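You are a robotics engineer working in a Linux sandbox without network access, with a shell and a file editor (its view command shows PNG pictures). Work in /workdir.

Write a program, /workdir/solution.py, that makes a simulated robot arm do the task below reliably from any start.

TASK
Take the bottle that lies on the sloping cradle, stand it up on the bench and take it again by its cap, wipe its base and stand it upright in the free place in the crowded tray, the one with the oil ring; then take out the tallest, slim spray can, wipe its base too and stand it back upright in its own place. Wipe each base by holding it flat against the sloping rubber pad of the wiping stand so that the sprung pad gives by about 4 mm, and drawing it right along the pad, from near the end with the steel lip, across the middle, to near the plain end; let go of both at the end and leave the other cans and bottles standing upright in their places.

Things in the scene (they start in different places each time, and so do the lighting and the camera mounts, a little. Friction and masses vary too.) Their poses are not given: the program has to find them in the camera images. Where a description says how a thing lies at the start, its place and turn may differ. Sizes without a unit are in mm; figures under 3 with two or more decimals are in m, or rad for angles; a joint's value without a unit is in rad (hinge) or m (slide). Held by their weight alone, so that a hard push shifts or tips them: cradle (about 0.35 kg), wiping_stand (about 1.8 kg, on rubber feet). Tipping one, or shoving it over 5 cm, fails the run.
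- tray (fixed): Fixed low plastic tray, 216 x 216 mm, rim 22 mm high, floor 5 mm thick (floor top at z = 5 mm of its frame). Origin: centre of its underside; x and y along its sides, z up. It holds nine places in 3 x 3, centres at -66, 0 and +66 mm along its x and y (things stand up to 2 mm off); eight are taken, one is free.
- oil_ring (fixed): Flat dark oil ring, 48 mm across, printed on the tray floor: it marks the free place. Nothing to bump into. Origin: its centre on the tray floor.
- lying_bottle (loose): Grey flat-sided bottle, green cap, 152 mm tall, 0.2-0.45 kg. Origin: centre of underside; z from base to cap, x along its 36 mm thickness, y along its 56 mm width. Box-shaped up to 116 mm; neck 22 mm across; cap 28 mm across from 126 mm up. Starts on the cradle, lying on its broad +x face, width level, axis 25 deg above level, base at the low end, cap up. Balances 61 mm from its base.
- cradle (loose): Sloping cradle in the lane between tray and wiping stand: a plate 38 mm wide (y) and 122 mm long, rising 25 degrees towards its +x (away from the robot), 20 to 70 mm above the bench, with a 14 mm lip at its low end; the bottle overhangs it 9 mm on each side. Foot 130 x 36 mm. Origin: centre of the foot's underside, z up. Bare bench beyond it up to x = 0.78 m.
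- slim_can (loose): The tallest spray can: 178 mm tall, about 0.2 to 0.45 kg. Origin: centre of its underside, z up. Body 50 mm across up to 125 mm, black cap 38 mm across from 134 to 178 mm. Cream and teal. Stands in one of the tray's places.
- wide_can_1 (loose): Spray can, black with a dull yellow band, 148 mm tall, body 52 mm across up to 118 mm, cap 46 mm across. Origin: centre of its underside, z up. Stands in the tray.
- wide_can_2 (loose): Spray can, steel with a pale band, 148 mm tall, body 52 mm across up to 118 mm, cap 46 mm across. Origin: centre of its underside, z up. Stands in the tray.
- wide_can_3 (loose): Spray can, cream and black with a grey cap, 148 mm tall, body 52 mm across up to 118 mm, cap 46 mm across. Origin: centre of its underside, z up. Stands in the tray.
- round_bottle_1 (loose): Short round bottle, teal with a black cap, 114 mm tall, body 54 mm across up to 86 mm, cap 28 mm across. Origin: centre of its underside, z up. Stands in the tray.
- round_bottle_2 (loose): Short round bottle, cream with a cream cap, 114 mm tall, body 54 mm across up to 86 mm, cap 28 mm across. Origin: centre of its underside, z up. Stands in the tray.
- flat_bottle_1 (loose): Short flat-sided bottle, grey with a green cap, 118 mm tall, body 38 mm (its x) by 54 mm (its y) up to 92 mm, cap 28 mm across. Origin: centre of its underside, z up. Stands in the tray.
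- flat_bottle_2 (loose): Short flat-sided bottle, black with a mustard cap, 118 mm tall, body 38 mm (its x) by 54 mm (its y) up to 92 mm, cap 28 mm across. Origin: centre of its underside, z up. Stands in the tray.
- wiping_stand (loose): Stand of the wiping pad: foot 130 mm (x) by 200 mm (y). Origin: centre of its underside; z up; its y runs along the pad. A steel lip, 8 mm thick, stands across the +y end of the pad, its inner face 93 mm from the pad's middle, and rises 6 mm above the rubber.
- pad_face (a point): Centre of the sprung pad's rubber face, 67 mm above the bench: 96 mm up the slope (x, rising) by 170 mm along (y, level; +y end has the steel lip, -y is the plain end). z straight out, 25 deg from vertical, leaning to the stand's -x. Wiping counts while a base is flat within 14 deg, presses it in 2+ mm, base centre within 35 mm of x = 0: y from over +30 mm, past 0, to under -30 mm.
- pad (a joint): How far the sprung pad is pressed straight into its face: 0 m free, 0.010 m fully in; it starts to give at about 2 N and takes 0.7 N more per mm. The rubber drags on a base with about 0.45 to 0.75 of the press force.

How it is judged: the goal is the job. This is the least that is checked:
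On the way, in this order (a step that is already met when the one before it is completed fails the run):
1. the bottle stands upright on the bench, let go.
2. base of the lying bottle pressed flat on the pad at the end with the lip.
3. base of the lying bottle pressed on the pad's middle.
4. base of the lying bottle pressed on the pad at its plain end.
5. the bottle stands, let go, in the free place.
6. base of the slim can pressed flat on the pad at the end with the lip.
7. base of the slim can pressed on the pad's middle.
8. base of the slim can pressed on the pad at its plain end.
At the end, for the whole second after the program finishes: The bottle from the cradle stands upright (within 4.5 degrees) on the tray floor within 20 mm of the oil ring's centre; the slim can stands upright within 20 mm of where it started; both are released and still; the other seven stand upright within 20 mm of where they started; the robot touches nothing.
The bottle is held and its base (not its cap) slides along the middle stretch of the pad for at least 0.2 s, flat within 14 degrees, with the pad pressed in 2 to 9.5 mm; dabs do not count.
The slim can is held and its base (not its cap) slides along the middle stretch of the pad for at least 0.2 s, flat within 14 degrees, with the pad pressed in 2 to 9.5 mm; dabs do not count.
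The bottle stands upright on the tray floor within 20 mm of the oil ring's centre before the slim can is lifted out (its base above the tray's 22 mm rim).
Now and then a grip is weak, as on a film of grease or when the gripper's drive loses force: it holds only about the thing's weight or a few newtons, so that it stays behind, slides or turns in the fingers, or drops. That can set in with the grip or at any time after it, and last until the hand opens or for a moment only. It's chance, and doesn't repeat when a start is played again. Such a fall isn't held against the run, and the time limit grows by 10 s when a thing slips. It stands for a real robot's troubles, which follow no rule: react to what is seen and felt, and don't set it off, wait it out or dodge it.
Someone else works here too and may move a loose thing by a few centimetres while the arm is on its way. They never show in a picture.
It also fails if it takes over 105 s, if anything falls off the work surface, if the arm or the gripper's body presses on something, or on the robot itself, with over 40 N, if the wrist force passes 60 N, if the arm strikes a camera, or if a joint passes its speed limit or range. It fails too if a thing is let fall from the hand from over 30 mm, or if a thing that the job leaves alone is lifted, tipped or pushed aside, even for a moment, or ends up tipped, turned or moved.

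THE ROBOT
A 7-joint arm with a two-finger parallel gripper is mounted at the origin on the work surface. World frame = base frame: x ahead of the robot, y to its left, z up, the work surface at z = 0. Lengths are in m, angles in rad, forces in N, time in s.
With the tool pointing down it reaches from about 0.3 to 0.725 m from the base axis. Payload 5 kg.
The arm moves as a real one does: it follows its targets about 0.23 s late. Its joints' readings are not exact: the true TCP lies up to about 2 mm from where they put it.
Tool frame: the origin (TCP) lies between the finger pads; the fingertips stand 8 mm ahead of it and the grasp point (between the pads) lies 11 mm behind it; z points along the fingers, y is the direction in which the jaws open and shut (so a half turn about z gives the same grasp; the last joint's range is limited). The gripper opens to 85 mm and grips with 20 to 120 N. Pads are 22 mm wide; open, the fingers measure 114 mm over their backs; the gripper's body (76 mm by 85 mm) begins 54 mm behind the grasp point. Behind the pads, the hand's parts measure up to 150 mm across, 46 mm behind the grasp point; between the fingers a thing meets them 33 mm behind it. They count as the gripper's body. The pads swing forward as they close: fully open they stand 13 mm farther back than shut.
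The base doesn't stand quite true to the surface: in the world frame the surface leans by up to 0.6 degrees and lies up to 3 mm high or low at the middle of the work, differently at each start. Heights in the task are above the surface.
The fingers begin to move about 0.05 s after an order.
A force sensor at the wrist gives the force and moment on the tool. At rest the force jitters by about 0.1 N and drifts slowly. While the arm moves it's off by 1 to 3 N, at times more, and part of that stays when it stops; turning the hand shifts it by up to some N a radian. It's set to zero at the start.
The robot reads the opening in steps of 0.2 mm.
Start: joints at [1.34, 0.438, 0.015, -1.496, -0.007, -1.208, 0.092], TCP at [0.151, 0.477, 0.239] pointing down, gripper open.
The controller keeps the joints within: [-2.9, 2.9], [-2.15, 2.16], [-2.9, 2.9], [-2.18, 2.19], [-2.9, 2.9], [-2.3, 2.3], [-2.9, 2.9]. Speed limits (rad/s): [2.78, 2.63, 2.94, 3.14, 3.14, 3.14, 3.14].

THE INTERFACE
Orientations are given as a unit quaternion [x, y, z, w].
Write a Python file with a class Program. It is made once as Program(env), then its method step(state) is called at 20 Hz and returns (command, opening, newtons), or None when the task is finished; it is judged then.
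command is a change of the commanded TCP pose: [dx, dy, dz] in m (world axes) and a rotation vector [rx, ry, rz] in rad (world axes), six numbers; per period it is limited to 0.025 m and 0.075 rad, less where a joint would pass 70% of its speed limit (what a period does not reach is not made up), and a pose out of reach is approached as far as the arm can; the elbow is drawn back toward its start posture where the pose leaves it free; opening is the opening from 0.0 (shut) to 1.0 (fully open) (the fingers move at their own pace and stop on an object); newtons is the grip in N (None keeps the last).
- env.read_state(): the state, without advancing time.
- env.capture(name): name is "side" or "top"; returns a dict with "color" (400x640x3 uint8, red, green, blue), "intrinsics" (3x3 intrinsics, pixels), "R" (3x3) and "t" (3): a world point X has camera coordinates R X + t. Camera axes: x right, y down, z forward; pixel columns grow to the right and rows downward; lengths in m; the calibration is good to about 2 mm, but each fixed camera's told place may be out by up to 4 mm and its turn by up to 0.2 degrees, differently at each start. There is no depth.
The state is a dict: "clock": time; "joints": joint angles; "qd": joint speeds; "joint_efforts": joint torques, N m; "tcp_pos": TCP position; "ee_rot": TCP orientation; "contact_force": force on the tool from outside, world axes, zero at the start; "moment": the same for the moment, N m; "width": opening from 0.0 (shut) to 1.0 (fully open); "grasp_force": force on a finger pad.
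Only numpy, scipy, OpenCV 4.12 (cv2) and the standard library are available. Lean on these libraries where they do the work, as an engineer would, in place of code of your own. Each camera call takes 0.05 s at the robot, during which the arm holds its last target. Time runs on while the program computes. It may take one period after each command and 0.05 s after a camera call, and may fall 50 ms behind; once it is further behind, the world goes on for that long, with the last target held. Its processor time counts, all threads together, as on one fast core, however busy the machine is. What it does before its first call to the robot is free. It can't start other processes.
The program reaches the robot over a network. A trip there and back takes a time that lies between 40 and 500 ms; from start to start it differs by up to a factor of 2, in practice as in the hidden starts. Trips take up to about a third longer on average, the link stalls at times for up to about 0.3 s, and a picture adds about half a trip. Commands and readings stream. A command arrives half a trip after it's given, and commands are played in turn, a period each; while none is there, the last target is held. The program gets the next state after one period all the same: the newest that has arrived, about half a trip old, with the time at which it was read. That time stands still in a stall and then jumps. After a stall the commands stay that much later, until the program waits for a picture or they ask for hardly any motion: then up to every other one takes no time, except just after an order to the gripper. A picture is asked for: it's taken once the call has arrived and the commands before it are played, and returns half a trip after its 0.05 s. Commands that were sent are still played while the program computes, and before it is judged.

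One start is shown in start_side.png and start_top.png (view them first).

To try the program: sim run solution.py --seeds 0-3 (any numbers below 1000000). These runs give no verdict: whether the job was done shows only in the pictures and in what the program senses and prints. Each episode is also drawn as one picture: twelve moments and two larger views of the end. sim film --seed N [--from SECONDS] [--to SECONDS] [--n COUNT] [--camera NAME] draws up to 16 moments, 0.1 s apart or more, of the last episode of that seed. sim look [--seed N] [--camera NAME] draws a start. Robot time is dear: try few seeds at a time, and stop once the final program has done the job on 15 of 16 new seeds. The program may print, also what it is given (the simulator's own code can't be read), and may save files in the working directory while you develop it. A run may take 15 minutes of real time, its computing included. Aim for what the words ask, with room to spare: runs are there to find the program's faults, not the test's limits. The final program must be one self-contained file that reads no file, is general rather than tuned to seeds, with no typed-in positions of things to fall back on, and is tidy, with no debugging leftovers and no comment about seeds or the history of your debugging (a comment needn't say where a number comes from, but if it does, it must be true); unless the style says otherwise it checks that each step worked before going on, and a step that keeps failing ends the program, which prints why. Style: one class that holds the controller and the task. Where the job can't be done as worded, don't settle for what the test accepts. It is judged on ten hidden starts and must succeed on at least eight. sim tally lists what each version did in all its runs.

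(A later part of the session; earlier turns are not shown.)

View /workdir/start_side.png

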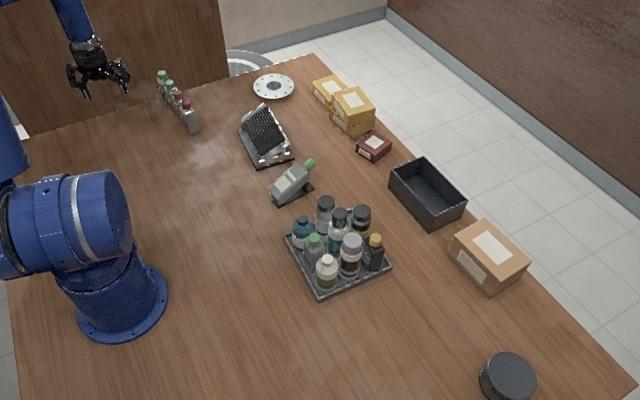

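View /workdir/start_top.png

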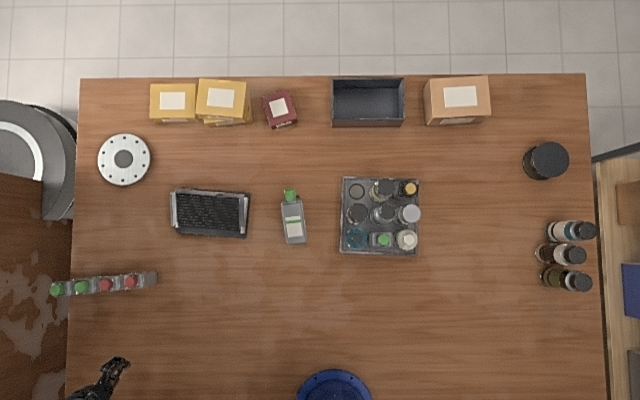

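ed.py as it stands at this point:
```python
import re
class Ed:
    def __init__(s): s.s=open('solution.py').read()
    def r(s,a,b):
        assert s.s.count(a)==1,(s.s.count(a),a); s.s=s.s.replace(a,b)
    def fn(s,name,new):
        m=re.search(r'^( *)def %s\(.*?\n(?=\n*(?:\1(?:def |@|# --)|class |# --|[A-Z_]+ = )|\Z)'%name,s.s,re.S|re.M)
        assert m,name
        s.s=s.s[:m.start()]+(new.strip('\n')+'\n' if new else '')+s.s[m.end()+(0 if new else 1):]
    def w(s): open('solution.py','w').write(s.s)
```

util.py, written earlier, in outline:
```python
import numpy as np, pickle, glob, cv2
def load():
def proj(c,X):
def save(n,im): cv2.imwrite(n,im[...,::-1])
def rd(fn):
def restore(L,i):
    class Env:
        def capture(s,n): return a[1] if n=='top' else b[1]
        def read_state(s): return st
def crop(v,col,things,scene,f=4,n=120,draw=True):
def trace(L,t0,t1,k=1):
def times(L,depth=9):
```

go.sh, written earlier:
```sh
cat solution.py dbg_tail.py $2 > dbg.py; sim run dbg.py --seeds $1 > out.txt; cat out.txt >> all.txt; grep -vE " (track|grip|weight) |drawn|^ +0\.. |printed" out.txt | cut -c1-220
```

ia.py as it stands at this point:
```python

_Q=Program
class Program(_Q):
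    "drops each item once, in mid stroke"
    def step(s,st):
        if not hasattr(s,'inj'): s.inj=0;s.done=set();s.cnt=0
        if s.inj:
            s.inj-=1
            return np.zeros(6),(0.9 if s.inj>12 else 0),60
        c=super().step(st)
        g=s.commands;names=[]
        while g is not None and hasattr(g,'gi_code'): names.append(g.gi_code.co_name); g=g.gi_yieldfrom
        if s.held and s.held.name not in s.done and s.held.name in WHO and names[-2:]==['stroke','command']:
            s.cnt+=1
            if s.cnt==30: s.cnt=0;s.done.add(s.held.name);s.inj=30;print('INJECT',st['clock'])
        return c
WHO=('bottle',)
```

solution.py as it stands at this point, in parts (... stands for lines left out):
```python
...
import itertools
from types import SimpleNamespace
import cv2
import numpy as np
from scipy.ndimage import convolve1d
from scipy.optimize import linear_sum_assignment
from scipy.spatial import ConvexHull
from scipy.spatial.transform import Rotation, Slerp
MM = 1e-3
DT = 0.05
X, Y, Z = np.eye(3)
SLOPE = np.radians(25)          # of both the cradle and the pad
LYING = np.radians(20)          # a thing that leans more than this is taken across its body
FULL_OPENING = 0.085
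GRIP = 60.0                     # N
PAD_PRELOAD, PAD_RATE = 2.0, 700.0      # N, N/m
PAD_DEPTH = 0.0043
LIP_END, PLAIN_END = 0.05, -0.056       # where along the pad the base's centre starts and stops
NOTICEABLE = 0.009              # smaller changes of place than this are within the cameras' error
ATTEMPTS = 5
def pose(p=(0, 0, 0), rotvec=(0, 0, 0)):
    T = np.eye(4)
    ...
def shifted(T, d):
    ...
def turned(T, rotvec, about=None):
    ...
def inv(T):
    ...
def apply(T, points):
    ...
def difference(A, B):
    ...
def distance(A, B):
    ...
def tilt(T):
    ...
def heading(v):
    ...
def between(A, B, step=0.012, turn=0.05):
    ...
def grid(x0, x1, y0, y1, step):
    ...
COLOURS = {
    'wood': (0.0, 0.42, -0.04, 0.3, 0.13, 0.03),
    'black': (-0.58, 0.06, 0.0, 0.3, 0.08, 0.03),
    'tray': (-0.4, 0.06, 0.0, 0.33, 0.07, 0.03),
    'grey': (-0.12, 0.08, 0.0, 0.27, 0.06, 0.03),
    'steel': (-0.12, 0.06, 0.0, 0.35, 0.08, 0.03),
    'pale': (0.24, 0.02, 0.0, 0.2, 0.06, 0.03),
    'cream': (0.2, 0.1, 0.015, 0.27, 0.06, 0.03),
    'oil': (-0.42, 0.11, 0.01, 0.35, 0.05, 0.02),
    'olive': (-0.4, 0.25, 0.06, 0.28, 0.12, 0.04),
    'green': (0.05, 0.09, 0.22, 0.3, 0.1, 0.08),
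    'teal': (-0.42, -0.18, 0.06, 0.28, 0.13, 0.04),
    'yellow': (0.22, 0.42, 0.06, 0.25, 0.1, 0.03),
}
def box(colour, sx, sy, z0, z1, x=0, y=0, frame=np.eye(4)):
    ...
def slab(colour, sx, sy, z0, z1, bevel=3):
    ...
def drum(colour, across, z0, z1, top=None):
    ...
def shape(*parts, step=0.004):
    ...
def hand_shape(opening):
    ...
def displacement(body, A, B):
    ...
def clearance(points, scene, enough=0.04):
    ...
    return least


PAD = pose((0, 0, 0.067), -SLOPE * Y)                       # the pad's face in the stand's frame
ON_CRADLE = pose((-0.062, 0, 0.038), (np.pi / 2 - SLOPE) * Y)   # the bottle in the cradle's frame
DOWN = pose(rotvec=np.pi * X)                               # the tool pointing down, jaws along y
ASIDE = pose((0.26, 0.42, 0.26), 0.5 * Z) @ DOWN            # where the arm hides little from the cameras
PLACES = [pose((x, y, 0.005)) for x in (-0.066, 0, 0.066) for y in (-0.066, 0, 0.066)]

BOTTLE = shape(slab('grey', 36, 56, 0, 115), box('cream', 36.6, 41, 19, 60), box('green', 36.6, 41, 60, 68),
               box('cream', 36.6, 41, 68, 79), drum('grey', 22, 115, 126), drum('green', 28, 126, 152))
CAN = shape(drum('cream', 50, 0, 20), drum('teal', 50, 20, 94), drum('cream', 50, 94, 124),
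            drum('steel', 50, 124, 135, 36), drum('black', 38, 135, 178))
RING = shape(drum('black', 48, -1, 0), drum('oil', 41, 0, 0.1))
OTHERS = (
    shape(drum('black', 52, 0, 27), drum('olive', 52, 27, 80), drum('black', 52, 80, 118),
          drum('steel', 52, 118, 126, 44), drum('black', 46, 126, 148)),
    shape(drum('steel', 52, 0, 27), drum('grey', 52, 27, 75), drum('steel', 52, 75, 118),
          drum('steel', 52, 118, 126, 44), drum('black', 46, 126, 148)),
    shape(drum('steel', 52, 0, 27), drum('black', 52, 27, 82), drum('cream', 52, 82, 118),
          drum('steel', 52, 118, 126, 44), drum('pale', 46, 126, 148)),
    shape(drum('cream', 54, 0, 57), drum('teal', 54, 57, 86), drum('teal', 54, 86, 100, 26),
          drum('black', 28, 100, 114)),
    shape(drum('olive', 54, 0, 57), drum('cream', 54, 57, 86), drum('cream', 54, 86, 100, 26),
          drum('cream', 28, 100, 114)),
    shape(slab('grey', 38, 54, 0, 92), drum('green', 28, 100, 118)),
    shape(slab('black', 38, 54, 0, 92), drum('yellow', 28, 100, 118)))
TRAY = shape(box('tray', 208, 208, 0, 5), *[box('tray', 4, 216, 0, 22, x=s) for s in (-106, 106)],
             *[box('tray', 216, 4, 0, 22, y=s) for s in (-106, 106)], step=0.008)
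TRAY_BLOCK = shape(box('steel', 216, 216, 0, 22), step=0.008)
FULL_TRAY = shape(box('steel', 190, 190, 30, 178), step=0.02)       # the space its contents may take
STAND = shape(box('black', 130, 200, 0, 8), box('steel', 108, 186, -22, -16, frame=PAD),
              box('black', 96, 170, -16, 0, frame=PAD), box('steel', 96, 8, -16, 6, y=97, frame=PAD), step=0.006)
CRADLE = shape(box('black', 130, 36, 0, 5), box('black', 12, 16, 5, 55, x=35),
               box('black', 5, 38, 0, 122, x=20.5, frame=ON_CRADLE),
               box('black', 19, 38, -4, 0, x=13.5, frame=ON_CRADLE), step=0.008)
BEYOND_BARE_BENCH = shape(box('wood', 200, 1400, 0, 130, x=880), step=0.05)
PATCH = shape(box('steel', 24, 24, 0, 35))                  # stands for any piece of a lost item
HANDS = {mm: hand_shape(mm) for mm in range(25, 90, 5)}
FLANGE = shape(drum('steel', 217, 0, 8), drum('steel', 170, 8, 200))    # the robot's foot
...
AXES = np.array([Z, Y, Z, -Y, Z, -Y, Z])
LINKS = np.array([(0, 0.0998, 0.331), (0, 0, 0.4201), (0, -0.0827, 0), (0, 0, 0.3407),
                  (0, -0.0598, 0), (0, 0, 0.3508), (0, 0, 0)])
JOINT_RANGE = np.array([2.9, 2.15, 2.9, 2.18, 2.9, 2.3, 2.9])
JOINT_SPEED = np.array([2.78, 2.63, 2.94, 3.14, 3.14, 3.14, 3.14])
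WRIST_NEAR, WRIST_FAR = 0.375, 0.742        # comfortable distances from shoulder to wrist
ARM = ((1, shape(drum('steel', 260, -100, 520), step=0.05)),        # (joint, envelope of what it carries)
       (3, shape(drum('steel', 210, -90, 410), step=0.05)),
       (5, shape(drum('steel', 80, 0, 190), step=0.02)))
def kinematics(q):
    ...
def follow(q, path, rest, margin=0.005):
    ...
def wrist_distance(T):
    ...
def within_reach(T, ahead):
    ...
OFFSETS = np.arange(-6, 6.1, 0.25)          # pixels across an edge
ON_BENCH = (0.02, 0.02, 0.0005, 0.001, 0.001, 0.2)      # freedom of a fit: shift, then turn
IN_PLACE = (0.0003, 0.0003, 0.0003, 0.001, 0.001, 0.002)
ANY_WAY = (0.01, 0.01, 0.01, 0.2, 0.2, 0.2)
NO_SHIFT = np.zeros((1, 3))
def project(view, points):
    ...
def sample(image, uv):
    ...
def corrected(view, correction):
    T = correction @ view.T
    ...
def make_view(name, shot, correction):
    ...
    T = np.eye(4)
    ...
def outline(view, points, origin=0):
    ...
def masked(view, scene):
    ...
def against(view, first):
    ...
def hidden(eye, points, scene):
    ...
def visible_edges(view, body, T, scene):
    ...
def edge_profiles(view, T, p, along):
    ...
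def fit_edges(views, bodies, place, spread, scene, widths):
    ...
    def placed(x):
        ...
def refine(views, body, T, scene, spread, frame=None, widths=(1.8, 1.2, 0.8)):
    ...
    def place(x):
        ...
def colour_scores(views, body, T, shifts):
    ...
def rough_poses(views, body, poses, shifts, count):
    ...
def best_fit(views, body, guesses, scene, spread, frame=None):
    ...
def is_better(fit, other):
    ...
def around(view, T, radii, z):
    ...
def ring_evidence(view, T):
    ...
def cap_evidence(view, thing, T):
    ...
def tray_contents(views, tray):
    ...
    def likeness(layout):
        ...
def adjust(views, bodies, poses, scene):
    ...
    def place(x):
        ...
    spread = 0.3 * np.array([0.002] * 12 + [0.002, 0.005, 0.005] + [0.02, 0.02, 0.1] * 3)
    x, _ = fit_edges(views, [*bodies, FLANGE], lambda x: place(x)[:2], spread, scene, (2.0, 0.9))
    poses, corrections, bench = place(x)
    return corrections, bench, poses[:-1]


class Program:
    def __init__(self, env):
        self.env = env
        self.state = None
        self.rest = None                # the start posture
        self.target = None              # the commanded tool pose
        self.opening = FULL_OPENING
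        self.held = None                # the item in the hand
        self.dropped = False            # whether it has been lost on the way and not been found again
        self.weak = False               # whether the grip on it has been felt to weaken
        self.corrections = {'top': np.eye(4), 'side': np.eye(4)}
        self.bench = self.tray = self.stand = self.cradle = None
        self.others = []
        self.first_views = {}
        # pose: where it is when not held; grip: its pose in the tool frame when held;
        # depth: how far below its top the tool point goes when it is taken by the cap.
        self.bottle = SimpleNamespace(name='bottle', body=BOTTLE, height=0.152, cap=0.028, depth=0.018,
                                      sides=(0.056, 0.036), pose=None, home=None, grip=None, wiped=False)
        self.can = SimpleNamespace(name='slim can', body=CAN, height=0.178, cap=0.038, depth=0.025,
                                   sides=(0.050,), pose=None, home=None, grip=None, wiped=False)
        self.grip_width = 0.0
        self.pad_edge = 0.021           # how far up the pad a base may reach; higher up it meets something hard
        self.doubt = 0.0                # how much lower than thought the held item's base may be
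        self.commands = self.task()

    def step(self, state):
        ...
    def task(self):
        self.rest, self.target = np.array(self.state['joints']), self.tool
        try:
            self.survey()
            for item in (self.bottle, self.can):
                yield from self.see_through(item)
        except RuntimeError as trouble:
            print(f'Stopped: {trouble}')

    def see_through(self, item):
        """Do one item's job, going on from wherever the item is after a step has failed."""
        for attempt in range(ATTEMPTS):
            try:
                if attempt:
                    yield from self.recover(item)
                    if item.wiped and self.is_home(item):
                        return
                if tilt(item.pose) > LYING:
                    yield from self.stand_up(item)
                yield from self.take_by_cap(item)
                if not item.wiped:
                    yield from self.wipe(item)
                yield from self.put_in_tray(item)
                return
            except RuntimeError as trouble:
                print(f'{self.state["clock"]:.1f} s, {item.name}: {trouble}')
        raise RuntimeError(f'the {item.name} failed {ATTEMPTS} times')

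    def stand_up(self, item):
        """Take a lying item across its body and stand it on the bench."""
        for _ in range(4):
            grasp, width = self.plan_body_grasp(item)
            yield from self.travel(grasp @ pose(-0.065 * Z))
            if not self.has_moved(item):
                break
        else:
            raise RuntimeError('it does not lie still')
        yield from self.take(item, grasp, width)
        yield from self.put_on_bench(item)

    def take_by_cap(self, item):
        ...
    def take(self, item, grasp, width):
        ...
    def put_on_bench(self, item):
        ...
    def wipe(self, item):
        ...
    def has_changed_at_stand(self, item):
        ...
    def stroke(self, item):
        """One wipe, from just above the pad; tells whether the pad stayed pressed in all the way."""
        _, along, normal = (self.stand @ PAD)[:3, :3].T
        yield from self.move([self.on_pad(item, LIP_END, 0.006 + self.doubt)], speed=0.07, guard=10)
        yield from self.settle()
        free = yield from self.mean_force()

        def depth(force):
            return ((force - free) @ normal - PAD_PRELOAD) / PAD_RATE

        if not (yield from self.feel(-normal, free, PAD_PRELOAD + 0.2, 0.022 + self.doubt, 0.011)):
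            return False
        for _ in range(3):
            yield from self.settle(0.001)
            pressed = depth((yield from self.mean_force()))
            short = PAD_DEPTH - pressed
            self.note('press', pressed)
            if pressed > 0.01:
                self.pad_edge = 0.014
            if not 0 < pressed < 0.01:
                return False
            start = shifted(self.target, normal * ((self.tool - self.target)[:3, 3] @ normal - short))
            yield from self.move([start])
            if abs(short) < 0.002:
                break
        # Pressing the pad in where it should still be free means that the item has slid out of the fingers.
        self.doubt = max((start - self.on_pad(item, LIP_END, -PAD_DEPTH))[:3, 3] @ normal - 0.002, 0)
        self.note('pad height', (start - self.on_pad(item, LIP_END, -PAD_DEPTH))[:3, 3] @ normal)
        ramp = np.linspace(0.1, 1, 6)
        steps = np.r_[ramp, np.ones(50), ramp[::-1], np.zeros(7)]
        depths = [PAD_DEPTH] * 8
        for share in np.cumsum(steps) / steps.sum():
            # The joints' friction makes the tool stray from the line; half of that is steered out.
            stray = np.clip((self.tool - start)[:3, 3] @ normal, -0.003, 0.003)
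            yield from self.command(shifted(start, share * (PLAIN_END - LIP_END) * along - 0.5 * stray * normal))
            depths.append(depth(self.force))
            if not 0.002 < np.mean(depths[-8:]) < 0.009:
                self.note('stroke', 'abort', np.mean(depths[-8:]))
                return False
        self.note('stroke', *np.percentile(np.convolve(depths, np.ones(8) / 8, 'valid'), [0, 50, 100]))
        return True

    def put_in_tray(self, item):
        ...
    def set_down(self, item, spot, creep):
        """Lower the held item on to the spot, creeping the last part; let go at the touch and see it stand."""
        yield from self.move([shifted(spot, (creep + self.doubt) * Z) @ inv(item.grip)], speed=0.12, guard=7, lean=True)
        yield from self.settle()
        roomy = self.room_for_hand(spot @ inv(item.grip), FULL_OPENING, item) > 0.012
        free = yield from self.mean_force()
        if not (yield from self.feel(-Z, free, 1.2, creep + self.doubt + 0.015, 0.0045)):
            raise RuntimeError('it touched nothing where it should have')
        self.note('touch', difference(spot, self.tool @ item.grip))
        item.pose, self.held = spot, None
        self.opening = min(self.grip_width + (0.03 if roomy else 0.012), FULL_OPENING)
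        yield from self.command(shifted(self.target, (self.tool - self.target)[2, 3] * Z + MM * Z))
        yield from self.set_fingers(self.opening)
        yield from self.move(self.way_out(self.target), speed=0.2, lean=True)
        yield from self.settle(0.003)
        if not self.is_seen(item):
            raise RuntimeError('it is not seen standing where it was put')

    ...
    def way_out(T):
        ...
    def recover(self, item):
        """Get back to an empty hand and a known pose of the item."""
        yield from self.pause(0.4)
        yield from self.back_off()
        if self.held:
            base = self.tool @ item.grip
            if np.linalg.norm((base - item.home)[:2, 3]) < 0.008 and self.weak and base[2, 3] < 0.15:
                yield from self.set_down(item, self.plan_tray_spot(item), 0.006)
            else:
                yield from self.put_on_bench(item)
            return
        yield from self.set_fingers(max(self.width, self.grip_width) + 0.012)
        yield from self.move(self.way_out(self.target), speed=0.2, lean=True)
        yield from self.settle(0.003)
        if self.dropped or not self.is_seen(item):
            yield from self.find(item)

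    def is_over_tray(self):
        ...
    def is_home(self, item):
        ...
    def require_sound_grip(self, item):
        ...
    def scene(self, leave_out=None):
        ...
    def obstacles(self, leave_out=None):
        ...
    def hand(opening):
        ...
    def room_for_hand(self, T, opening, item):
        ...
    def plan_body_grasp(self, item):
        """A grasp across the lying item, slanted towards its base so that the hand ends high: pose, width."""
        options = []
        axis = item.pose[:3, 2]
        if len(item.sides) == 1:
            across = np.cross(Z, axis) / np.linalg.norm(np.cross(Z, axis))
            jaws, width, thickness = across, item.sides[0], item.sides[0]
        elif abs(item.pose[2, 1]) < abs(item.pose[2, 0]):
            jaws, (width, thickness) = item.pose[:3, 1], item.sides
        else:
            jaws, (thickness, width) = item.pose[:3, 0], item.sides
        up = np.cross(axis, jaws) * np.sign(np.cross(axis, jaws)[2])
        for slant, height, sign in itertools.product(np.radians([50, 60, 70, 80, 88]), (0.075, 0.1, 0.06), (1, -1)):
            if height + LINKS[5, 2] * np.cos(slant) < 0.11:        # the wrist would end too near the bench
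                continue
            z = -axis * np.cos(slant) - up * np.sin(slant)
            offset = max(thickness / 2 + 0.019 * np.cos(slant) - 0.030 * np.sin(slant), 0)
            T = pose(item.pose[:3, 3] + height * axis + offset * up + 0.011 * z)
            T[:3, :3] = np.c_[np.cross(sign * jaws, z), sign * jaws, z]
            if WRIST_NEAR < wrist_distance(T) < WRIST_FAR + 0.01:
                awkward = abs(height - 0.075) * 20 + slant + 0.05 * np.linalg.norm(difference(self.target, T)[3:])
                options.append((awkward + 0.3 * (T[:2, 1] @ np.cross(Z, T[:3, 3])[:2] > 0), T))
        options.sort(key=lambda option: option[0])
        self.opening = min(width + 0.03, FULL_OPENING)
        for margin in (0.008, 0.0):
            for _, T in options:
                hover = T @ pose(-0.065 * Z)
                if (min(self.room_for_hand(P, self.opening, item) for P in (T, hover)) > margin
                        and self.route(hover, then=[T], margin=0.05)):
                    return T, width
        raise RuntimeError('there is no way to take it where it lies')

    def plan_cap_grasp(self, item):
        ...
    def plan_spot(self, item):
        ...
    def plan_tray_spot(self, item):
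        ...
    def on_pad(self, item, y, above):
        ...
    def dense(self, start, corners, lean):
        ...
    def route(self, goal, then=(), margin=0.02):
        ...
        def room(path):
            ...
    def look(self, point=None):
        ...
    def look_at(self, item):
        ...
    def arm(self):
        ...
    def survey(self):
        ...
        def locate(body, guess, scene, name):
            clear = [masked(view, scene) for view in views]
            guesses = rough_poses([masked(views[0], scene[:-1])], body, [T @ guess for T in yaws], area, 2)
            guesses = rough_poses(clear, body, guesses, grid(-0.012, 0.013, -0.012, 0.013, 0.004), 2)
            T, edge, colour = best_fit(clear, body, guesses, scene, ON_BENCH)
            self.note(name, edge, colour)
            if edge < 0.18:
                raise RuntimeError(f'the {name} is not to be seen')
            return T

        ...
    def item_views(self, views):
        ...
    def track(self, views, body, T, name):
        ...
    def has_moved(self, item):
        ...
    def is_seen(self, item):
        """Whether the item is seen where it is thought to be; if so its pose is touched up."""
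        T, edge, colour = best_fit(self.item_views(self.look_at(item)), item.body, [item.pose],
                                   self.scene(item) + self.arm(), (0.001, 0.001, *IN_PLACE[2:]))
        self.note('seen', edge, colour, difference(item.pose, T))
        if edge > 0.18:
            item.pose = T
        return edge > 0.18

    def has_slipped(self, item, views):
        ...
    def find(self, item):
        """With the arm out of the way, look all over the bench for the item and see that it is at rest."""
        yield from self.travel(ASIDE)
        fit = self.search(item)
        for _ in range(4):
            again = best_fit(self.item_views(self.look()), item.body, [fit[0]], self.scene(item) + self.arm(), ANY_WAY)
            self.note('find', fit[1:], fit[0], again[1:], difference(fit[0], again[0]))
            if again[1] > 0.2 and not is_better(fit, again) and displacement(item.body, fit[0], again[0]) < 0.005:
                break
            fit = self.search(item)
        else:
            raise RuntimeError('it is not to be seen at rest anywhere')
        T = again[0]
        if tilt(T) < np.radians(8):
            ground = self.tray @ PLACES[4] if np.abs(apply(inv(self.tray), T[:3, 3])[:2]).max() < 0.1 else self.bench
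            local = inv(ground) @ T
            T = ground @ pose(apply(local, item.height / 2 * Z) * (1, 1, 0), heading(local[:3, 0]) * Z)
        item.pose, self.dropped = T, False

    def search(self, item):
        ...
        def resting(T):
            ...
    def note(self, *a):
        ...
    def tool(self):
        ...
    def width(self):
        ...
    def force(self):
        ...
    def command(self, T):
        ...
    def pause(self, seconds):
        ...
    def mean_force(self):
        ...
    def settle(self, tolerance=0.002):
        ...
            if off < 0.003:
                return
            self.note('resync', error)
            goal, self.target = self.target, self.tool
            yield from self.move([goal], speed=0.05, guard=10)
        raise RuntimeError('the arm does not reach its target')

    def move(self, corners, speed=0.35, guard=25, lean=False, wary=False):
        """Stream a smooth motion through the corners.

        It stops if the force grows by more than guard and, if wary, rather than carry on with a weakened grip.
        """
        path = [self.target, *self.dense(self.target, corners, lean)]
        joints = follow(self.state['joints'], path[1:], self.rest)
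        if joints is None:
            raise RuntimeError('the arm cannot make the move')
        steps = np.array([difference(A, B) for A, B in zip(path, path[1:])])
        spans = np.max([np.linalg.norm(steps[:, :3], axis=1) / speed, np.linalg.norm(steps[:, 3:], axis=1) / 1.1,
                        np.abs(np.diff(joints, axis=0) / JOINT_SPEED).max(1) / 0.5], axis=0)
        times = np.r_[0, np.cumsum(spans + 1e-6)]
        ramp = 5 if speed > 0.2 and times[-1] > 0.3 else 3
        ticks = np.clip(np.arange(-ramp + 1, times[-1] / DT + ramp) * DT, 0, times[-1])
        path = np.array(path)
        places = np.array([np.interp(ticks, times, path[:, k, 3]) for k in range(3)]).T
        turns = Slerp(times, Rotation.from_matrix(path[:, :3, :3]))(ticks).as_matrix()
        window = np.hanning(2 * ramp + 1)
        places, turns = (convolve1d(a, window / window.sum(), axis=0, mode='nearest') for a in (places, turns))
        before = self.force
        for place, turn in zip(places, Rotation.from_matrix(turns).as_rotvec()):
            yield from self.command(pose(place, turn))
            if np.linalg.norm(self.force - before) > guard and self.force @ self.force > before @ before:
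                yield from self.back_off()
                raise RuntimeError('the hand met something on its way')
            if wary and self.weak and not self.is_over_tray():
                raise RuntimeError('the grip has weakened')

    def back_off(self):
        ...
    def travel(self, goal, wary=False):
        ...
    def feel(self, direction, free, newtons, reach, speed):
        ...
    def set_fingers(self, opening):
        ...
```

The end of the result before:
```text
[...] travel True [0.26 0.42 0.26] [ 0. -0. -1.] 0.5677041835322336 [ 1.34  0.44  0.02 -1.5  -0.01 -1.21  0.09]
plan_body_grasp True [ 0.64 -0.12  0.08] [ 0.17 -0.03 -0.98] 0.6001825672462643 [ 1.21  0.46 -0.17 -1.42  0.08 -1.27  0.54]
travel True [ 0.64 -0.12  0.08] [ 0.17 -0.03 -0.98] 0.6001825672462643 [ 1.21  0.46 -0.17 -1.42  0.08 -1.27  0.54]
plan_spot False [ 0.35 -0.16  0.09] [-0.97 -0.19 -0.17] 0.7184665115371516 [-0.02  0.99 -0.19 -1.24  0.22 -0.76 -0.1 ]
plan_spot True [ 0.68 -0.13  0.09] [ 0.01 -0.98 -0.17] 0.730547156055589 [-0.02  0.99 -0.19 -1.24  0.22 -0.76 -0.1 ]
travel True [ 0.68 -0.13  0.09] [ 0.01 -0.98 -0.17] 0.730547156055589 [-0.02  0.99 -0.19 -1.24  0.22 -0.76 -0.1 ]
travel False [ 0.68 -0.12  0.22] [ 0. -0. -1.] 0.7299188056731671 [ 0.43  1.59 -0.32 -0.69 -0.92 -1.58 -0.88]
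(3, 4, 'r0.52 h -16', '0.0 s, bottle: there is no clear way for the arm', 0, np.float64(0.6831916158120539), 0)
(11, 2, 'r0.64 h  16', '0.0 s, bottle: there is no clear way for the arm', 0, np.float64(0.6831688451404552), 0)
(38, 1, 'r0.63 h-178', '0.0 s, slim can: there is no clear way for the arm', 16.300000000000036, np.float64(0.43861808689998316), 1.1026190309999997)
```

```bash
cd /workdir && export OPENBLAS_NUM_THREADS=1 && cat > e5.py <<'E'
from ed import Ed
e=Ed()
e.r("            if WRIST_NEAR < wrist_distance(T) < WRIST_FAR + 0.01:","            if all(WRIST_NEAR - 0.005 < wrist_distance(P) < WRIST_FAR + 0.01 for P in (T, T @ HOVER)):")
e.r("""                hover = T @ pose(-0.065 * Z)
                if (min(self.room_for_hand(P, self.opening, item) for P in (T, hover)) > margin
                        and self.route(hover, then=[T], margin=0.05)):""","""                if (min(self.room_for_hand(P, self.opening, item) for P in (T, T @ HOVER)) > margin
                        and self.route(T @ HOVER, then=[T], margin=0.05)):""")
e.r("grasp @ pose(-0.065 * Z))","grasp @ HOVER)")
e.r("PLACES = [","HOVER = pose(-0.065 * Z)                                    # the tool before closing in on a lying item\nPLACES = [")
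e.r("""        yield from self.set_fingers(max(self.width, self.grip_width) + 0.012)
        yield from self.move(self.way_out(self.target), speed=0.2, lean=True)
        yield from self.settle(0.003)
""","""        yield from self.set_fingers(max(self.width, self.grip_width) + 0.012)
        if self.target[2, 3] < 0.24:
            yield from self.move(self.way_out(self.target), speed=0.2, lean=True)
            yield from self.settle(0.003)
""")
e.r("lean=False, wary=False):","lean=False, wary=False, landing=False):")
e.r("""        It stops if the force grows by more than guard and, if wary, rather than carry on with a weakened grip.
""","""        It fails if the force grows by more than guard and, if wary, rather than carry on with a weakened grip.
        A landing stops short by as much as the item may have slid out of the fingers on the way.
""")
e.r("""        before = self.force
        for place, turn in zip(places, Rotation.from_matrix(turns).as_rotvec()):
""","""        before, doubt = self.force, self.doubt
        for place, turn in zip(places, Rotation.from_matrix(turns).as_rotvec()):
            if landing and np.linalg.norm(place - places[-1]) < self.doubt - doubt:
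                return
""")
e.r("speed=0.07, guard=10)","speed=0.07, guard=10, landing=True)")
e.r("""        yield from self.move([shifted(spot, (creep + self.doubt) * Z) @ inv(item.grip)], speed=0.12, guard=7, lean=True)
""","""        just_above = shifted(spot, (creep + self.doubt) * Z) @ inv(item.grip)
        yield from self.move([just_above], speed=0.12, guard=7, lean=True, landing=True)
""")
e.r("creep + self.doubt + 0.015, 0.0045)","creep + self.doubt + 0.02, 0.0045)")
e.w()
E
python3 e5.py; sed -i 's/r-.015/r-.02/' t11.py; python3 t11.py 0 5 6| grep -v "no way to take"; (cat inj1.py; echo "WHO=('bottle',)") > ia.py
(cat solution.py dbg_tail.py ia.py > dbga.py; sim run dbga.py --seeds 12 > outa.txt) & sh go.sh 19-19 ib.py; wait; grep -vE "^ +[0-9.]+ (track|grip|weight) " outa.txt; cat outa.txt >> all.txt
```

```text
111 of 120
[[4.035e+01 4.120e+01 4.295e+01 6.995e+01 7.140e+01]
 [4.000e-02 9.000e-02 1.900e-01 3.500e-01 5.000e-01]
 [2.200e-01 2.600e-01 4.200e-01 9.100e-01 4.090e+00]]
seed 19: stopped at 105.01 s: out of time (105.01 s, 5.09 s of it while the program computed)
  peaks (forces smoothed over 0.04 s; joint_speed as a share of its limit): {'wrist_N': 43.8, 'joint_speed': 0.52}
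    LOG logs/r23550678.pkl
    14.9 touch [0.4 0.6 5.1 mm 0.0 -0.1 -0.0 d]
    17.2 seen 0.39 0.18 [-1.8 4.2 0.0 mm -0.0 -0.0 0.0 d]
    28.7 press 0.0041
    29.0 pad height 0.0008
    32.4 stroke 0.003 0.0037 0.005
    42.0 touch [0.1 0.3 -0.1 mm -0.0 -0.0 -0.0 d]
    43.8 seen 0.39 0.11 [0.1 -0.2 -0.0 mm 0.0 -0.0 -0.0 d]
    57.3 press 0.005
    57.6 pad height 0.0011
    INJECT 59.0667
    60.6 s, slim can: it slipped out of the fingers
    67.0 find [0.53 0.76] p[0.552 0.26  0.039] z[-0.99 -0.01 -0.14] [0.53 0.74] [-0.2 -0.3 0.6 mm 1.6 -0.1 0.3 d]
    73.3 s, slim can: it stayed behind in a weak grip
    76.2 seen 0.46 0.69 [-0.2 0.3 -0.0 mm 0.0 0.0 -0.0 d]
    92.2 touch [-0.3 0.3 3.9 mm -0.1 0.0 0.0 d]
    94.6 seen 0.43 0.0701 [0.7 2.3 0.0 mm -0.0 0.0 0.0 d]
1 run
seed 12: stopped at 40.39 s: the force at the wrist passed 60 N (40.39 s, 2.17 s of it while the program computed)
  peaks (forces smoothed over 0.04 s; joint_speed as a share of its limit): {'wrist_N': 60.36, 'joint_speed': 0.51}
  printed:
    LOG logs/r23551305.pkl
    0.4 wiping stand 0.53 1.12
    0.4 bottle 0.38 0.72
    13.2 touch [0.3 0.3 6.1 mm 0.0 -0.1 -0.0 d]
    15.2 seen 0.41 0.0864 [5.1 2.7 0.2 mm -0.0 0.0 0.0 d]
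    27.4 press 0.0038
    27.7 pad height -0.0029
    INJECT 29.175
    30.7 s, bottle: it slipped out of the fingers
    36.2 find [0.4  0.81] p[0.487 0.298 0.026] z[-0.98  0.16 -0.11] [0.4  0.79] [0.5 0.5 -2.9 mm -5.9 2.6 -0.4 d]
seed 12 drawn, picture: /workdir/pics/film_58_12.png
1 run
```

```bash
cd /workdir && export OPENBLAS_NUM_THREADS=1; python3 -c "
from util import *
L=rd('23551305');trace(L,38.8,41,2);print();L=rd('23550678');trace(L,70.8,73.4,2);print(*[a for n,a in L['note'] if a[0]=='weight']);print();trace(L,80,82.5,2)" | cut -c1-200; cat show.py; python3 show.py 23551305:7 23551305:8
```

```text
38.86 [390.2 308.2  64.2] [ 11.8   0.9 -23.5] F [0.1 1.0 0.3] M [-7.6 31.8 -2.5] w85.0 g0 qd0.08 stand_up/take/move
38.96 [392.6 310.2  62.0] [ 13.3  -0.9 -29.5] F [0.1 1.5 0.7] M [-5.3 33.2 -0.9] w85.0 g0 qd0.13 stand_up/take/move
39.05 [397.1 308.9  57.7] [ 12.6   0.6 -33.3] F [0.5 1.0 0.5] M [-9.1 31.1 -3.1] w85.0 g0 qd0.19 stand_up/take/move
39.16 [401.3 307.6  48.8] [ 12.3   2.1 -32.6] F [0.6 1.0 0.3] M [-9.3 32.3 -3.7] w85.0 g0 qd0.20 stand_up/take/move
39.26 [403.8 308.4  39.3] [ 13.1   1.4 -30.1] F [0.9 1.3 0.6] M [-6.5 32.4 -2.1] w85.0 g0 qd0.20 stand_up/take/move
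39.36 [407.2 309.2  30.9] [ 11.1   0.8 -24.4] F [0.6 1.2 0.3] M [-8.7 32.8 -2.0] w85.0 g0 qd0.19 stand_up/take/move
39.45 [410.8 309.4  23.9] [  7.5   0.6 -17.5] F [0.8 1.1 0.2] M [-8.7 31.8 -3.1] w85.0 g0 qd0.19 stand_up/take/settle
39.56 [414.5 309.4  15.9] [ 3.8  0.5 -9.6] F [ 0.8  1.5 -0.6] M [-7.6 32.4 -2.6] w85.0 g0 qd0.16 stand_up/take/settle
39.66 [416.5 309.2  10.5] [ 1.9  0.7 -4.2] F [0.8 1.2 0.3] M [-8.1 32.4 -1.4] w85.0 g0 qd0.09 stand_up/take/settle
39.76 [417.5 309.4   8.2] [ 0.8  0.6 -1.9] F [0.7 1.4 0.0] M [-10.2  32.5  -2.7] w85.0 g0 qd0.08 stand_up/take/settle
39.86 [418.1 310.1   7.9] [ 0.2 -0.1 -1.6] F [ 0.9  1.7 -0.0] M [-9.0 32.1 -1.9] w85.0 g0 qd0.08 stand_up/take/mean_force
39.96 [418.4 310.7   7.9] [-0.0 -0.8 -1.6] F [0.6 1.7 0.1] M [-7.8 32.5 -2.4] w85.0 g0 qd0.08 stand_up/take/mean_force
40.06 [418.5 311.1   7.7] [-0.2 -1.2 -1.4] F [0.7 1.5 0.0] M [-8.4 31.6 -2.2] w85.0 g0 qd0.07 stand_up/take/set_fingers
40.16 [418.5 311.3   7.3] [-0.2 -1.4 -1.0] F [0.6 1.4 0.0] M [-8.4 31.9 -2.7] w85.0 g0 qd0.07 stand_up/take/set_fingers
40.26 [418.6 311.6   7.1] [-0.3 -1.7 -0.8] F [0.5 1.4 0.1] M [-9.2 32.0 -2.1] w80.6 g0 qd0.07 stand_up/take/set_fingers

70.82 [479.2 258.4  29.7] [ 3.5  0.5 -7.3] F [ 0.4 -0.7  0.2] M [-0.4 33.1  1.9] w79.9 g0 qd0.14 stand_up/take/settle
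70.92 [481.0 258.3  25.1] [ 1.7  0.6 -2.7] F [ 0.8 -0.9  0.1] M [-0.2 33.2  0.7] w79.9 g0 qd0.10 stand_up/take/settle
71.02 [481.9 258.5  24.0] [ 0.8  0.3 -1.6] F [ 0.3 -1.1  0.2] M [-0.9 31.7  2.0] w79.9 g0 qd0.10 stand_up/take/settle
71.12 [482.5 259.2  24.0] [ 0.1 -0.3 -1.6] F [ 0.5 -0.9  0.3] M [-1.2 31.8  0.3] w79.9 g0 qd0.09 stand_up/take/mean_force
71.21 [482.9 259.9  24.1] [-0.3 -1.0 -1.7] F [ 0.4 -1.1  0.4] M [ 0.2 31.8  0.9] w79.9 g0 qd0.09 stand_up/take/mean_force
71.32 [483.2 260.3  23.9] [-0.5 -1.4 -1.5] F [ 0.6 -1.0  0.5] M [-1.6 32.2  1.0] w79.9 g0 qd0.09 stand_up/take/set_fingers
71.42 [483.4 260.4  23.7] [-0.8 -1.5 -1.2] F [ 0.5 -0.9  0.5] M [-2.1 32.2  1.4] w79.9 g0 qd0.08 stand_up/take/set_fingers
71.52 [483.7 260.6  23.6] [-1.1 -1.7 -1.2] F [ 0.6 -0.7  0.3] M [-1.5 32.7  1.1] w77.7 g0 qd0.08 stand_up/take/set_fingers
71.62 [484.0 260.9  23.7] [-1.3 -2.0 -1.2] F [ 0.9 -0.3  0.5] M [ 1.0 29.7  2.2] w64.0 g0 qd0.08 stand_up/take/set_fingers
71.69 [483.4 260.2  23.3] [-0.7 -1.3 -0.9] F [ 0.2 -2.3  1.0] M [-20.0  29.0  -7.1] w53.0 g0 qd0.07 stand_up/take/set_fingers
71.69 [483.4 260.2  23.3] [-0.7 -1.3 -0.9] F [ 0.2 -2.3  1.0] M [-20.0  29.0  -7.1] w53.0 g0 qd0.07 stand_up/take/move
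71.69 [483.4 260.2  23.3] [-0.7 -1.3  0.8] F [ 0.2 -2.3  1.0] M [-20.0  29.0  -7.1] w53.0 g0 qd0.07 stand_up/take/move
72.02 [483.6 260.7  23.5] [-1.0 -1.8  6.6] F [ 1.2 -3.3 10.7] M [-41.9 -67.8 -16.8] w48.3 g61 qd0.03 stand_up/take/move
72.12 [483.6 260.7  23.5] [-1.0 -1.8 10.6] F [ 1.7 -3.4 11.0] M [-46.0 -75.8 -16.7] w48.3 g61 qd0.03 stand_up/take/move
72.21 [483.6 260.8  23.4] [-1.0 -1.9 11.0] F [ 1.7 -3.8 11.3] M [-46.4 -78.4 -18.6] w48.3 g61 qd0.04 stand_up/take/move
72.32 [483.6 260.8  23.4] [-1.0 -1.9 11.0] F [ 1.6 -3.8 11.8] M [-50.4 -81.9 -20.3] w48.3 g61 qd0.05 stand_up/take/settle
72.41 [483.6 260.9  23.4] [-0.9 -2.0 11.0] F [ 2.1 -3.6 12.9] M [-44.5 -96.0 -17.8] w48.3 g61 qd0.05 stand_up/take/settle
72.53 [483.4 260.9  23.3] [-0.7 -2.0 11.1] F [ 3.8 -0.1 16.5] M [  19.9 -158.7    5.5] w48.3 g61 qd0.05 stand_up/take/settle
72.62 [482.5 260.4  23.3] [ 0.1 -1.5 11.1] F [2.8 0.9 9.6] M [ 25.1 -81.8  12.3] w48.3 g61 qd0.12 stand_up/take/settle
72.72 [480.5 258.8  24.2] [ 2.2  0.1 10.3] F [ 0.8 -0.9 -2.2] M [-3.3 47.1 -0.8] w48.3 g62 qd0.07 stand_up/take/settle
72.82 [480.7 258.8  27.3] [2.0 0.1 7.1] F [ 0.2 -0.7 -2.1] M [-1.0 48.2  1.7] w48.3 g62 qd0.07 stand_up/take/settle
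72.92 [481.8 258.1  31.2] [0.8 0.8 3.2] F [ 0.4 -0.9 -1.8] M [-1.7 45.6  1.0] w48.3 g62 qd0.05 stand_up/take/settle
73.02 [482.6 258.2  33.5] [0.1 0.7 0.9] F [ 0.2 -0.7 -1.8] M [-2.6 45.6  1.3] w48.3 g62 qd0.04 stand_up/take/settle
73.12 [482.7 259.2  34.1] [-0.0 -0.3  0.3] F [ 0.4 -0.8 -2.3] M [-1.1 47.2  1.9] w48.3 g62 qd0.04 stand_up/take/mean_force
73.22 [482.4 259.5  34.1] [ 0.3 -0.6  0.3] F [ 0.5 -1.1 -2.1] M [-0.3 48.4  1.9] w48.3 g62 qd0.03 stand_up/take/mean_force
73.32 [482.4 259.2  34.3] [ 0.2 -0.4  0.2] F [ 0.6 -1.1 -2.1] M [-1.3 47.9  1.7] w48.3 g62 qd0.03 recover/pause
('weight', np.float64(2.654204846691788), 0.0549742974238876, 63.60784649848938) ('weight', np.float64(2.425602225383373), 0.02619274004683841, 59.0402626991272) ('weight', np.float64(2.34146749763421

80.04 [483.0 260.3  23.3] [-0.6 -1.0  6.8] F [ -8.5 -10.7  40.4] M [-179.3 -158.8 -105.1] w48.3 g58 qd0.02 stand_up/take/move
80.14 [483.0 260.3  23.3] [-0.6 -1.0 10.8] F [ -7.3 -11.4  41.1] M [-191.4 -187.0 -111.6] w48.3 g58 qd0.02 stand_up/take/move
80.24 [483.0 260.4  23.3] [-0.6 -1.1 11.1] F [ -9.9 -12.3  40.7] M [-207.5 -139.7 -123.0] w48.3 g58 qd0.01 stand_up/take/move
80.34 [483.0 260.5  23.3] [-0.6 -1.2 11.1] F [ -9.9 -10.9  40.2] M [-187.9 -134.8 -123.7] w48.3 g58 qd0.02 stand_up/take/settle
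80.43 [482.7 260.8  23.6] [-0.3 -1.6 10.9] F [ 2.5 -0.6  4.0] M [  0.7 -27.3   0.1] w48.1 g61 qd0.10 stand_up/take/settle
80.54 [481.1 260.2  24.7] [ 1.3 -1.0  9.7] F [ 0.3 -0.7 -2.5] M [ 1.5 52.0  2.0] w48.0 g62 qd0.08 stand_up/take/settle
80.64 [481.3 259.4  28.1] [ 1.1 -0.2  6.4] F [ 0.7 -1.2 -1.9] M [-0.8 48.2  1.5] w48.0 g62 qd0.07 stand_up/take/settle
80.74 [482.5 258.9  32.0] [-0.1  0.4  2.5] F [ 0.9 -1.2 -1.9] M [-1.8 45.3  1.0] w48.0 g62 qd0.04 stand_up/take/settle
80.85 [482.6 259.1  33.9] [-0.2  0.2  0.6] F [ 0.8 -1.0 -1.9] M [-1.6 46.3  0.9] w48.0 g62 qd0.02 stand_up/take/mean_force
80.94 [482.4 259.7  34.2] [-0.0 -0.5  0.3] F [ 0.5 -1.0 -2.1] M [-0.9 48.0  1.5] w48.0 g62 qd0.01 stand_up/take/mean_force
81.04 [482.5 260.3  34.3] [-0.1 -1.1  0.1] F [ 0.6 -0.8 -1.9] M [-0.1 46.6  1.4] w48.0 g62 qd0.01 stand_up/put_on_bench/travel/move
81.47 [482.8 259.3  35.1] [-0.4 -0.1  1.2] F [ 0.5 -1.0 -2.0] M [ 0.4 48.1  0.5] w48.0 g62 qd0.01 stand_up/put_on_bench/travel/move
81.57 [482.8 259.3  35.1] [-0.4 -0.1 11.8] F [ 0.5 -0.8 -1.9] M [-1.1 47.9  0.7] w48.0 g62 qd0.01 stand_up/put_on_bench/travel/move
81.67 [482.7 259.3  35.1] [-0.4 -0.0 32.2] F [ 0.4 -0.7 -1.9] M [-0.9 46.5  2.1] w48.0 g62 qd0.00 stand_up/put_on_bench/travel/move
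81.78 [482.4 259.2  35.1] [-0.2  0.2 50.9] F [ 0.5 -0.7 -1.9] M [-0.1 47.1  1.7] w48.0 g62 qd0.04 stand_up/put_on_bench/travel/move
81.87 [481.2 258.9  36.6] [ 0.7  0.7 57.7] F [ 0.5 -1.3 -2.6] M [-1.5 53.1  0.8] w48.0 g62 qd0.15 stand_up/put_on_bench/travel/move
81.97 [480.3 258.2  45.5] [ 1.2  1.7 50.4] F [ 0.0 -1.8 -2.9] M [-0.9 52.2  0.4] w48.0 g62 qd0.40 stand_up/put_on_bench/travel/move
82.07 [479.5 259.2  59.3] [ 1.5  1.0 37.2] F [-0.0 -0.0 -3.4] M [ 9.9 58.3  6.6] w48.0 g62 qd0.67 stand_up/put_on_bench/travel/move
82.17 [480.7 258.1  77.1] [-0.2  2.4 20.0] F [-0.1 -0.7 -1.4] M [-0.8 39.7  1.2] w48.0 g62 qd0.92 stand_up/put_on_bench/travel/move
82.27 [480.9 258.3  88.0] [-0.7  2.5  9.8] F [-1.2 -1.1 -1.0] M [-3.0 37.0  0.3] w48.0 g62 qd1.11 stand_up/put_on_bench/travel/move
82.37 [480.7 259.8  92.8] [-1.0  1.3  5.6] F [ 1.0 -0.1 -2.3] M [-3.2 29.0  1.9] w48.0 g62 qd1.20 stand_up/put_on_bench/travel/move
82.47 [480.7 260.2  95.1] [-1.4  1.2  3.9] F [ 0.4 -0.5 -1.7] M [-4.7 21.8  2.4] w48.0 g62 qd1.23 stand_up/put_on_bench/travel/move
import sys
from util import *
import solution as S
o=[]
for a in sys.argv[1:]:
  f,i=a.split(':');L=rd(f);p,_,_=restore(L,int(i));it=p.held or (p.bottle if not any(s[4]['held']=='slim can' for s in L['shot'] if s[2]['clock']<p.state['clock']+6) else p.can)
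  T=p.tool@it.grip if p.held else it.pose
  for v,c in zip(p.views,p.cols):
    im=crop(v,c,[(it.body,T)],p.arm()+p.scene(it),4,120);cv2.putText(im,'%s %.1f'%(a,p.state['clock']),(5,20),0,.6,(255,255,255),2);o.append(im)
while len(o)%4:o.append(0*o[0])
save('pics/o.png',np.vstack([np.hstack(o[i:i+4]) for i in range(0,len(o),4)]))
```

```bash
cd /workdir && export OPENBLAS_NUM_THREADS=1 && cp solution.py v_notes.py && cat > e6.py <<'E'
from ed import Ed
import re
e=Ed()
e.r("""            T[:3, :3] = np.c_[np.cross(sign * jaws, z), sign * jaws, z]
""","""            T[:3, :3] = np.c_[np.cross(sign * jaws, z), sign * jaws, z]
            fingertips = apply(inv(self.bench) @ T, self.hand(width).corners)[:, 2].min()
            T = shifted(T, max(0.009 - fingertips, 0) * Z)
""")
e.fn('set_fingers','''
    def set_fingers(self, opening):
        """Order an opening and wait until the fingers have reached it or stopped on something."""
        self.opening = min(opening, FULL_OPENING)
        readings, start = {}, self.state['clock']       # by time, since a stalled link repeats its last state
        while self.state['clock'] < start + 2:
            yield from self.command(self.target)
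            readings[self.state['clock']] = self.width
            widths = list(readings.values())
            still = len(widths) > 3 and np.ptp(widths[-3:]) < 0.0005 and abs(widths[-1] - widths[0]) > 0.002
            if abs(self.width - self.opening) < 0.0015 or (opening == 0 and still and self.state['grasp_force'] > 0):
                return
''')
e.fn('settle','''
    def settle(self, tolerance=0.002):
        """Wait for the arm to catch up with its target, and make up for motion the controller dropped."""
        for _ in range(3):
            start = self.state['clock']
            while self.state['clock'] < start + 2.5:
                last, then = self.tool, self.state['clock']
                yield from self.command(self.target)
                error = difference(self.tool, self.target)
                off = max(np.linalg.norm(error[:3]), 0.15 * np.linalg.norm(error[3:]))
                slow = distance(last, self.tool) < 5 * tolerance * (self.state['clock'] - then)
                waited = self.state['clock'] - start
                if slow and ((off < tolerance and waited > 0.15) or (off < 0.003 and waited > 1)):
                    return
                if slow and waited > 1.5:
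                    break
            goal, self.target = self.target, self.tool
            yield from self.move([goal], speed=0.05, guard=10)
        raise RuntimeError('the arm does not reach its target')
''')
e.w()
E
python3 e6.py; cp solution.py v_notes.py; python3 t11.py 0 5 | grep -v "no way to take"
(cat solution.py dbg_tail.py ia.py > dbga.py; sim run dbga.py --seeds 12 > outa.txt);  grep -vE "^ +[0-9.]+ (track|grip|weight) " outa.txt; cat outa.txt >> all.txt
```

```text
76 of 80
[[4.050e+01 4.137e+01 6.767e+01 7.022e+01 7.140e+01]
 [4.000e-02 8.000e-02 1.900e-01 3.500e-01 5.000e-01]
 [3.000e-01 4.500e-01 5.800e-01 1.400e+00 2.900e+00]]
seed 12: stopped at 105.01 s: out of time (105.01 s, 8.12 s of it while the program computed)
  peaks (forces smoothed over 0.04 s; joint_speed as a share of its limit): {'wrist_N': 31.49, 'joint_speed': 0.51}
  printed:
    LOG logs/r23954963.pkl
    0.4 wiping stand 0.53 1.12
    0.4 bottle 0.38 0.72
    13.7 touch [0.8 0.4 5.0 mm 0.0 -0.2 -0.0 d]
    15.8 seen 0.45 0.0813 [-1.4 3.7 0.0 mm -0.0 -0.0 -0.0 d]
    28.1 press 0.0042
    28.4 pad height -0.0029
    INJECT 29.8917
    31.4 s, bottle: it slipped out of the fingers
    36.8 find [0.4  0.81] p[0.487 0.296 0.028] z[-0.97  0.2  -0.14] [0.4  0.79] [1.5 4.8 -6.5 mm 6.7 2.7 2.9 d]
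    38.2 find [0.4 0.8] p[0.487 0.296 0.028] z[-0.97  0.2  -0.13] [0.39 0.79] [1.2 4.6 -5.6 mm 6.1 2.0 2.8 d]
    39.4 find [0.39 0.8 ] p[0.487 0.296 0.028] z[-0.97  0.2  -0.13] [0.4  0.79] [1.1 4.4 -5.1 mm 6.5 1.5 2.5 d]
    40.6 find [0.39 0.81] p[0.487 0.295 0.029] z[-0.97  0.21 -0.14] [0.39 0.8 ] [1.3 4.7 -5.7 mm 6.5 2.0 2.9 d]
    41.0 s, bottle: it is not to be seen at rest anywhere
    44.5 find [0.4 0.8] p[0.487 0.296 0.028] z[-0.97  0.2  -0.13] [0.39 0.79] [1.1 4.6 -5.0 mm 6.7 1.4 2.7 d]
    45.8 find [0.39 0.8 ] p[0.487 0.295 0.028] z[-0.97  0.21 -0.14] [0.39 0.79] [1.2 4.8 -5.7 mm 7.0 2.0 2.9 d]
    47.0 find [0.4 0.8] p[0.487 0.296 0.028] z[-0.97  0.2  -0.14] [0.39 0.79] [1.3 4.7 -5.5 mm 6.7 1.8 2.8 d]
    48.3 find [0.4  0.79] p[0.488 0.301 0.021] z[-0.98  0.16 -0.07] [0.4  0.77] [0.1 -1.2 0.1 mm -7.4 0.9 -1.5 d]
    60.7 touch [0.1 0.3 3.6 mm -0.0 -0.0 0.0 d]
    62.5 seen 0.4 0.0617 [4.6 -0.9 -0.0 mm 0.0 0.0 0.0 d]
    74.7 press 0.0042
    75.0 pad height 0.0004
    78.4 stroke 0.0031 0.0036 0.0048
    87.0 touch [0.5 0.1 0.8 mm -0.0 -0.1 0.0 d]
    88.5 seen 0.37 0.0423 [3.9 -1.0 0.1 mm 0.0 0.0 0.0 d]
    102.0 press 0.0046
    102.3 pad height -0.0015
seed 12 drawn, picture: /workdir/pics/film_60_12.png
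1 run
```

```bash
cd /workdir && export OPENBLAS_NUM_THREADS=1 && cat > e7.py <<'E'
from ed import Ed
import re
e=Ed()
e.r("""        fit = self.search(item)
        for _ in range(4):
            again = best_fit(self.item_views(self.look()), item.body, [fit[0]], self.scene(item) + self.arm(), ANY_WAY)
            self.note('find', fit[1:], fit[0], again[1:], difference(fit[0], again[0]))
            if again[1] > 0.2 and not is_better(fit, again) and displacement(item.body, fit[0], again[0]) < 0.005:
                break
            fit = self.search(item)
        else:
            raise RuntimeError('it is not to be seen at rest anywhere')
        T = again[0]
""","""        for _ in range(4):
            fit = T, edge, _ = self.search(item)
            again = best_fit(self.item_views(self.look()), item.body, [T], self.scene(item) + self.arm(), IN_PLACE)
            if edge > 0.2 and not is_better(fit, again):
                break
        else:
            raise RuntimeError('it is not to be seen at rest anywhere')
""")
e.r("""        self.note('stroke', *np.percentile(np.convolve(depths, np.ones(8) / 8, 'valid'), [0, 50, 100]))
""","""        depths = np.convolve(depths, np.ones(8) / 8, 'valid') / MM
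        self.report(item, f'wiped with the pad {depths.min():.1f} to {depths.max():.1f} mm in')
""")
e.r("""                self.note('stroke', 'abort', np.mean(depths[-8:]))
""","""                self.report(item, 'the press was lost during the stroke')
""")
e.r("""            if pressed > 0.01:
                self.pad_edge = 0.014
""","""            if pressed > 0.01:
                self.report(item, 'it met something hard on the pad')
                self.pad_edge = 0.014
""")
e.r("""                print(f'{self.state["clock"]:.1f} s, {item.name}: {trouble}')
""","""                self.report(item, trouble)
""")
e.r("""                yield from self.see_through(item)
""","""                yield from self.see_through(item)
                self.report(item, f'stands {distance(item.pose, item.home) / MM:.0f} mm from the middle of its place')
""")
e.r("""    def see_through(""","""    def report(self, item, news):
        print(f'{self.state["clock"]:.1f} s, {item.name}: {news}')

    def see_through(""")
e.fn('note','')
e.s=re.sub(r"^ *self\.note\(.*\n","",e.s,flags=re.M)
e.r("T, edge, colour = best_fit(clear","T, edge, _ = best_fit(clear")
e.r("""        T, edge, colour = best_fit(self.item_views(self.look_at(item)), item.body, [item.pose],
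                                   self.scene""","""        T, edge, _ = best_fit(self.item_views(self.look_at(item)), item.body, [item.pose],
                              self.scene""")
e.r("# Pressing the pad in where it should still be free means that the item has slid out of the fingers.",
    "# A pad that is met early shows how far the item may have slid out of the fingers.")
e.r("""    def __init__(self, env):
        self.env = env
""","""    def __init__(self, env):
        self.env = env
""")
e.w()
E
python3 e7.py; python3 -m pyflakes solution.py; awk 'length>120{print FILENAME": "FNR}' solution.py; grep -n "note\|seed\|debug" solution.py; for n in $(grep -oP "^\s*def \K\w+|^\K[A-Z_]+(?= =)" solution.py); do c=$(grep -cw $n solution.py); [ $c -lt 2 ] && echo unused $n; done; sim run solution.py --seeds 100-103 | tee -a fin.txt
```

```text
707:        """Look whether the stand has been moved or the item has slipped, and take note if so."""
1080:        """Whether the held item has slid along the pads or turned between them; if so, note how it sits now."""
unused __init__
seed 100: ran (78.89 s, 3.7 s of it while the program computed)
  peaks (forces smoothed over 0.04 s; joint_speed as a share of its limit): {'wrist_N': 13.78, 'joint_speed': 0.51}
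  printed:
    37.8 s, bottle: wiped with the pad 3.4 to 4.5 mm in
    49.3 s, bottle: stands 2 mm from the middle of its place
    66.4 s, slim can: wiped with the pad 3.8 to 4.6 mm in
    77.5 s, slim can: stands 1 mm from the middle of its place
seed 101: ran (70.35 s, 4.2 s of it while the program computed)
  peaks (forces smoothed over 0.04 s; joint_speed as a share of its limit): {'wrist_N': 48.77, 'joint_speed': 0.53}
  printed:
    31.5 s, bottle: wiped with the pad 3.7 to 5.4 mm in
    42.8 s, bottle: stands 0 mm from the middle of its place
    59.1 s, slim can: wiped with the pad 3.7 to 5.4 mm in
    68.9 s, slim can: stands 0 mm from the middle of its place
seed 102: stopped at 30.21 s: the force at the wrist passed 60 N (30.21 s, 2.56 s of it while the program computed)
  peaks (forces smoothed over 0.04 s; joint_speed as a share of its limit): {'wrist_N': 61.52, 'joint_speed': 0.52}; upsets: ['wiping_stand was moved 26 mm at 5.8 s']
seed 103: ran (110.97 s, 6.08 s of it while the program computed)
  peaks (forces smoothed over 0.04 s; joint_speed as a share of its limit): {'wrist_N': 31.84, 'joint_speed': 0.54}; upsets: ['wiping_stand was moved 18 mm at 3.0 s']
  printed:
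    8.4 s, bottle: the grip is too weak to carry it
    43.5 s, bottle: wiped with the pad 2.9 to 5.2 mm in
    45.1 s, bottle: it has shifted in the fingers
    68.9 s, bottle: wiped with the pad 3.0 to 5.0 mm in
    80.1 s, bottle: stands 1 mm from the middle of its place
    97.5 s, slim can: wiped with the pad 3.5 to 5.7 mm in
    109.5 s, slim can: stands 3 mm from the middle of its place
seed 100 drawn, picture: /workdir/pics/film_64_100.png
seed 101 drawn, picture: /workdir/pics/film_64_101.png
seed 102 drawn, picture: /workdir/pics/film_64_102.png
seed 103 drawn, picture: /workdir/pics/film_64_103.png
4 run
```

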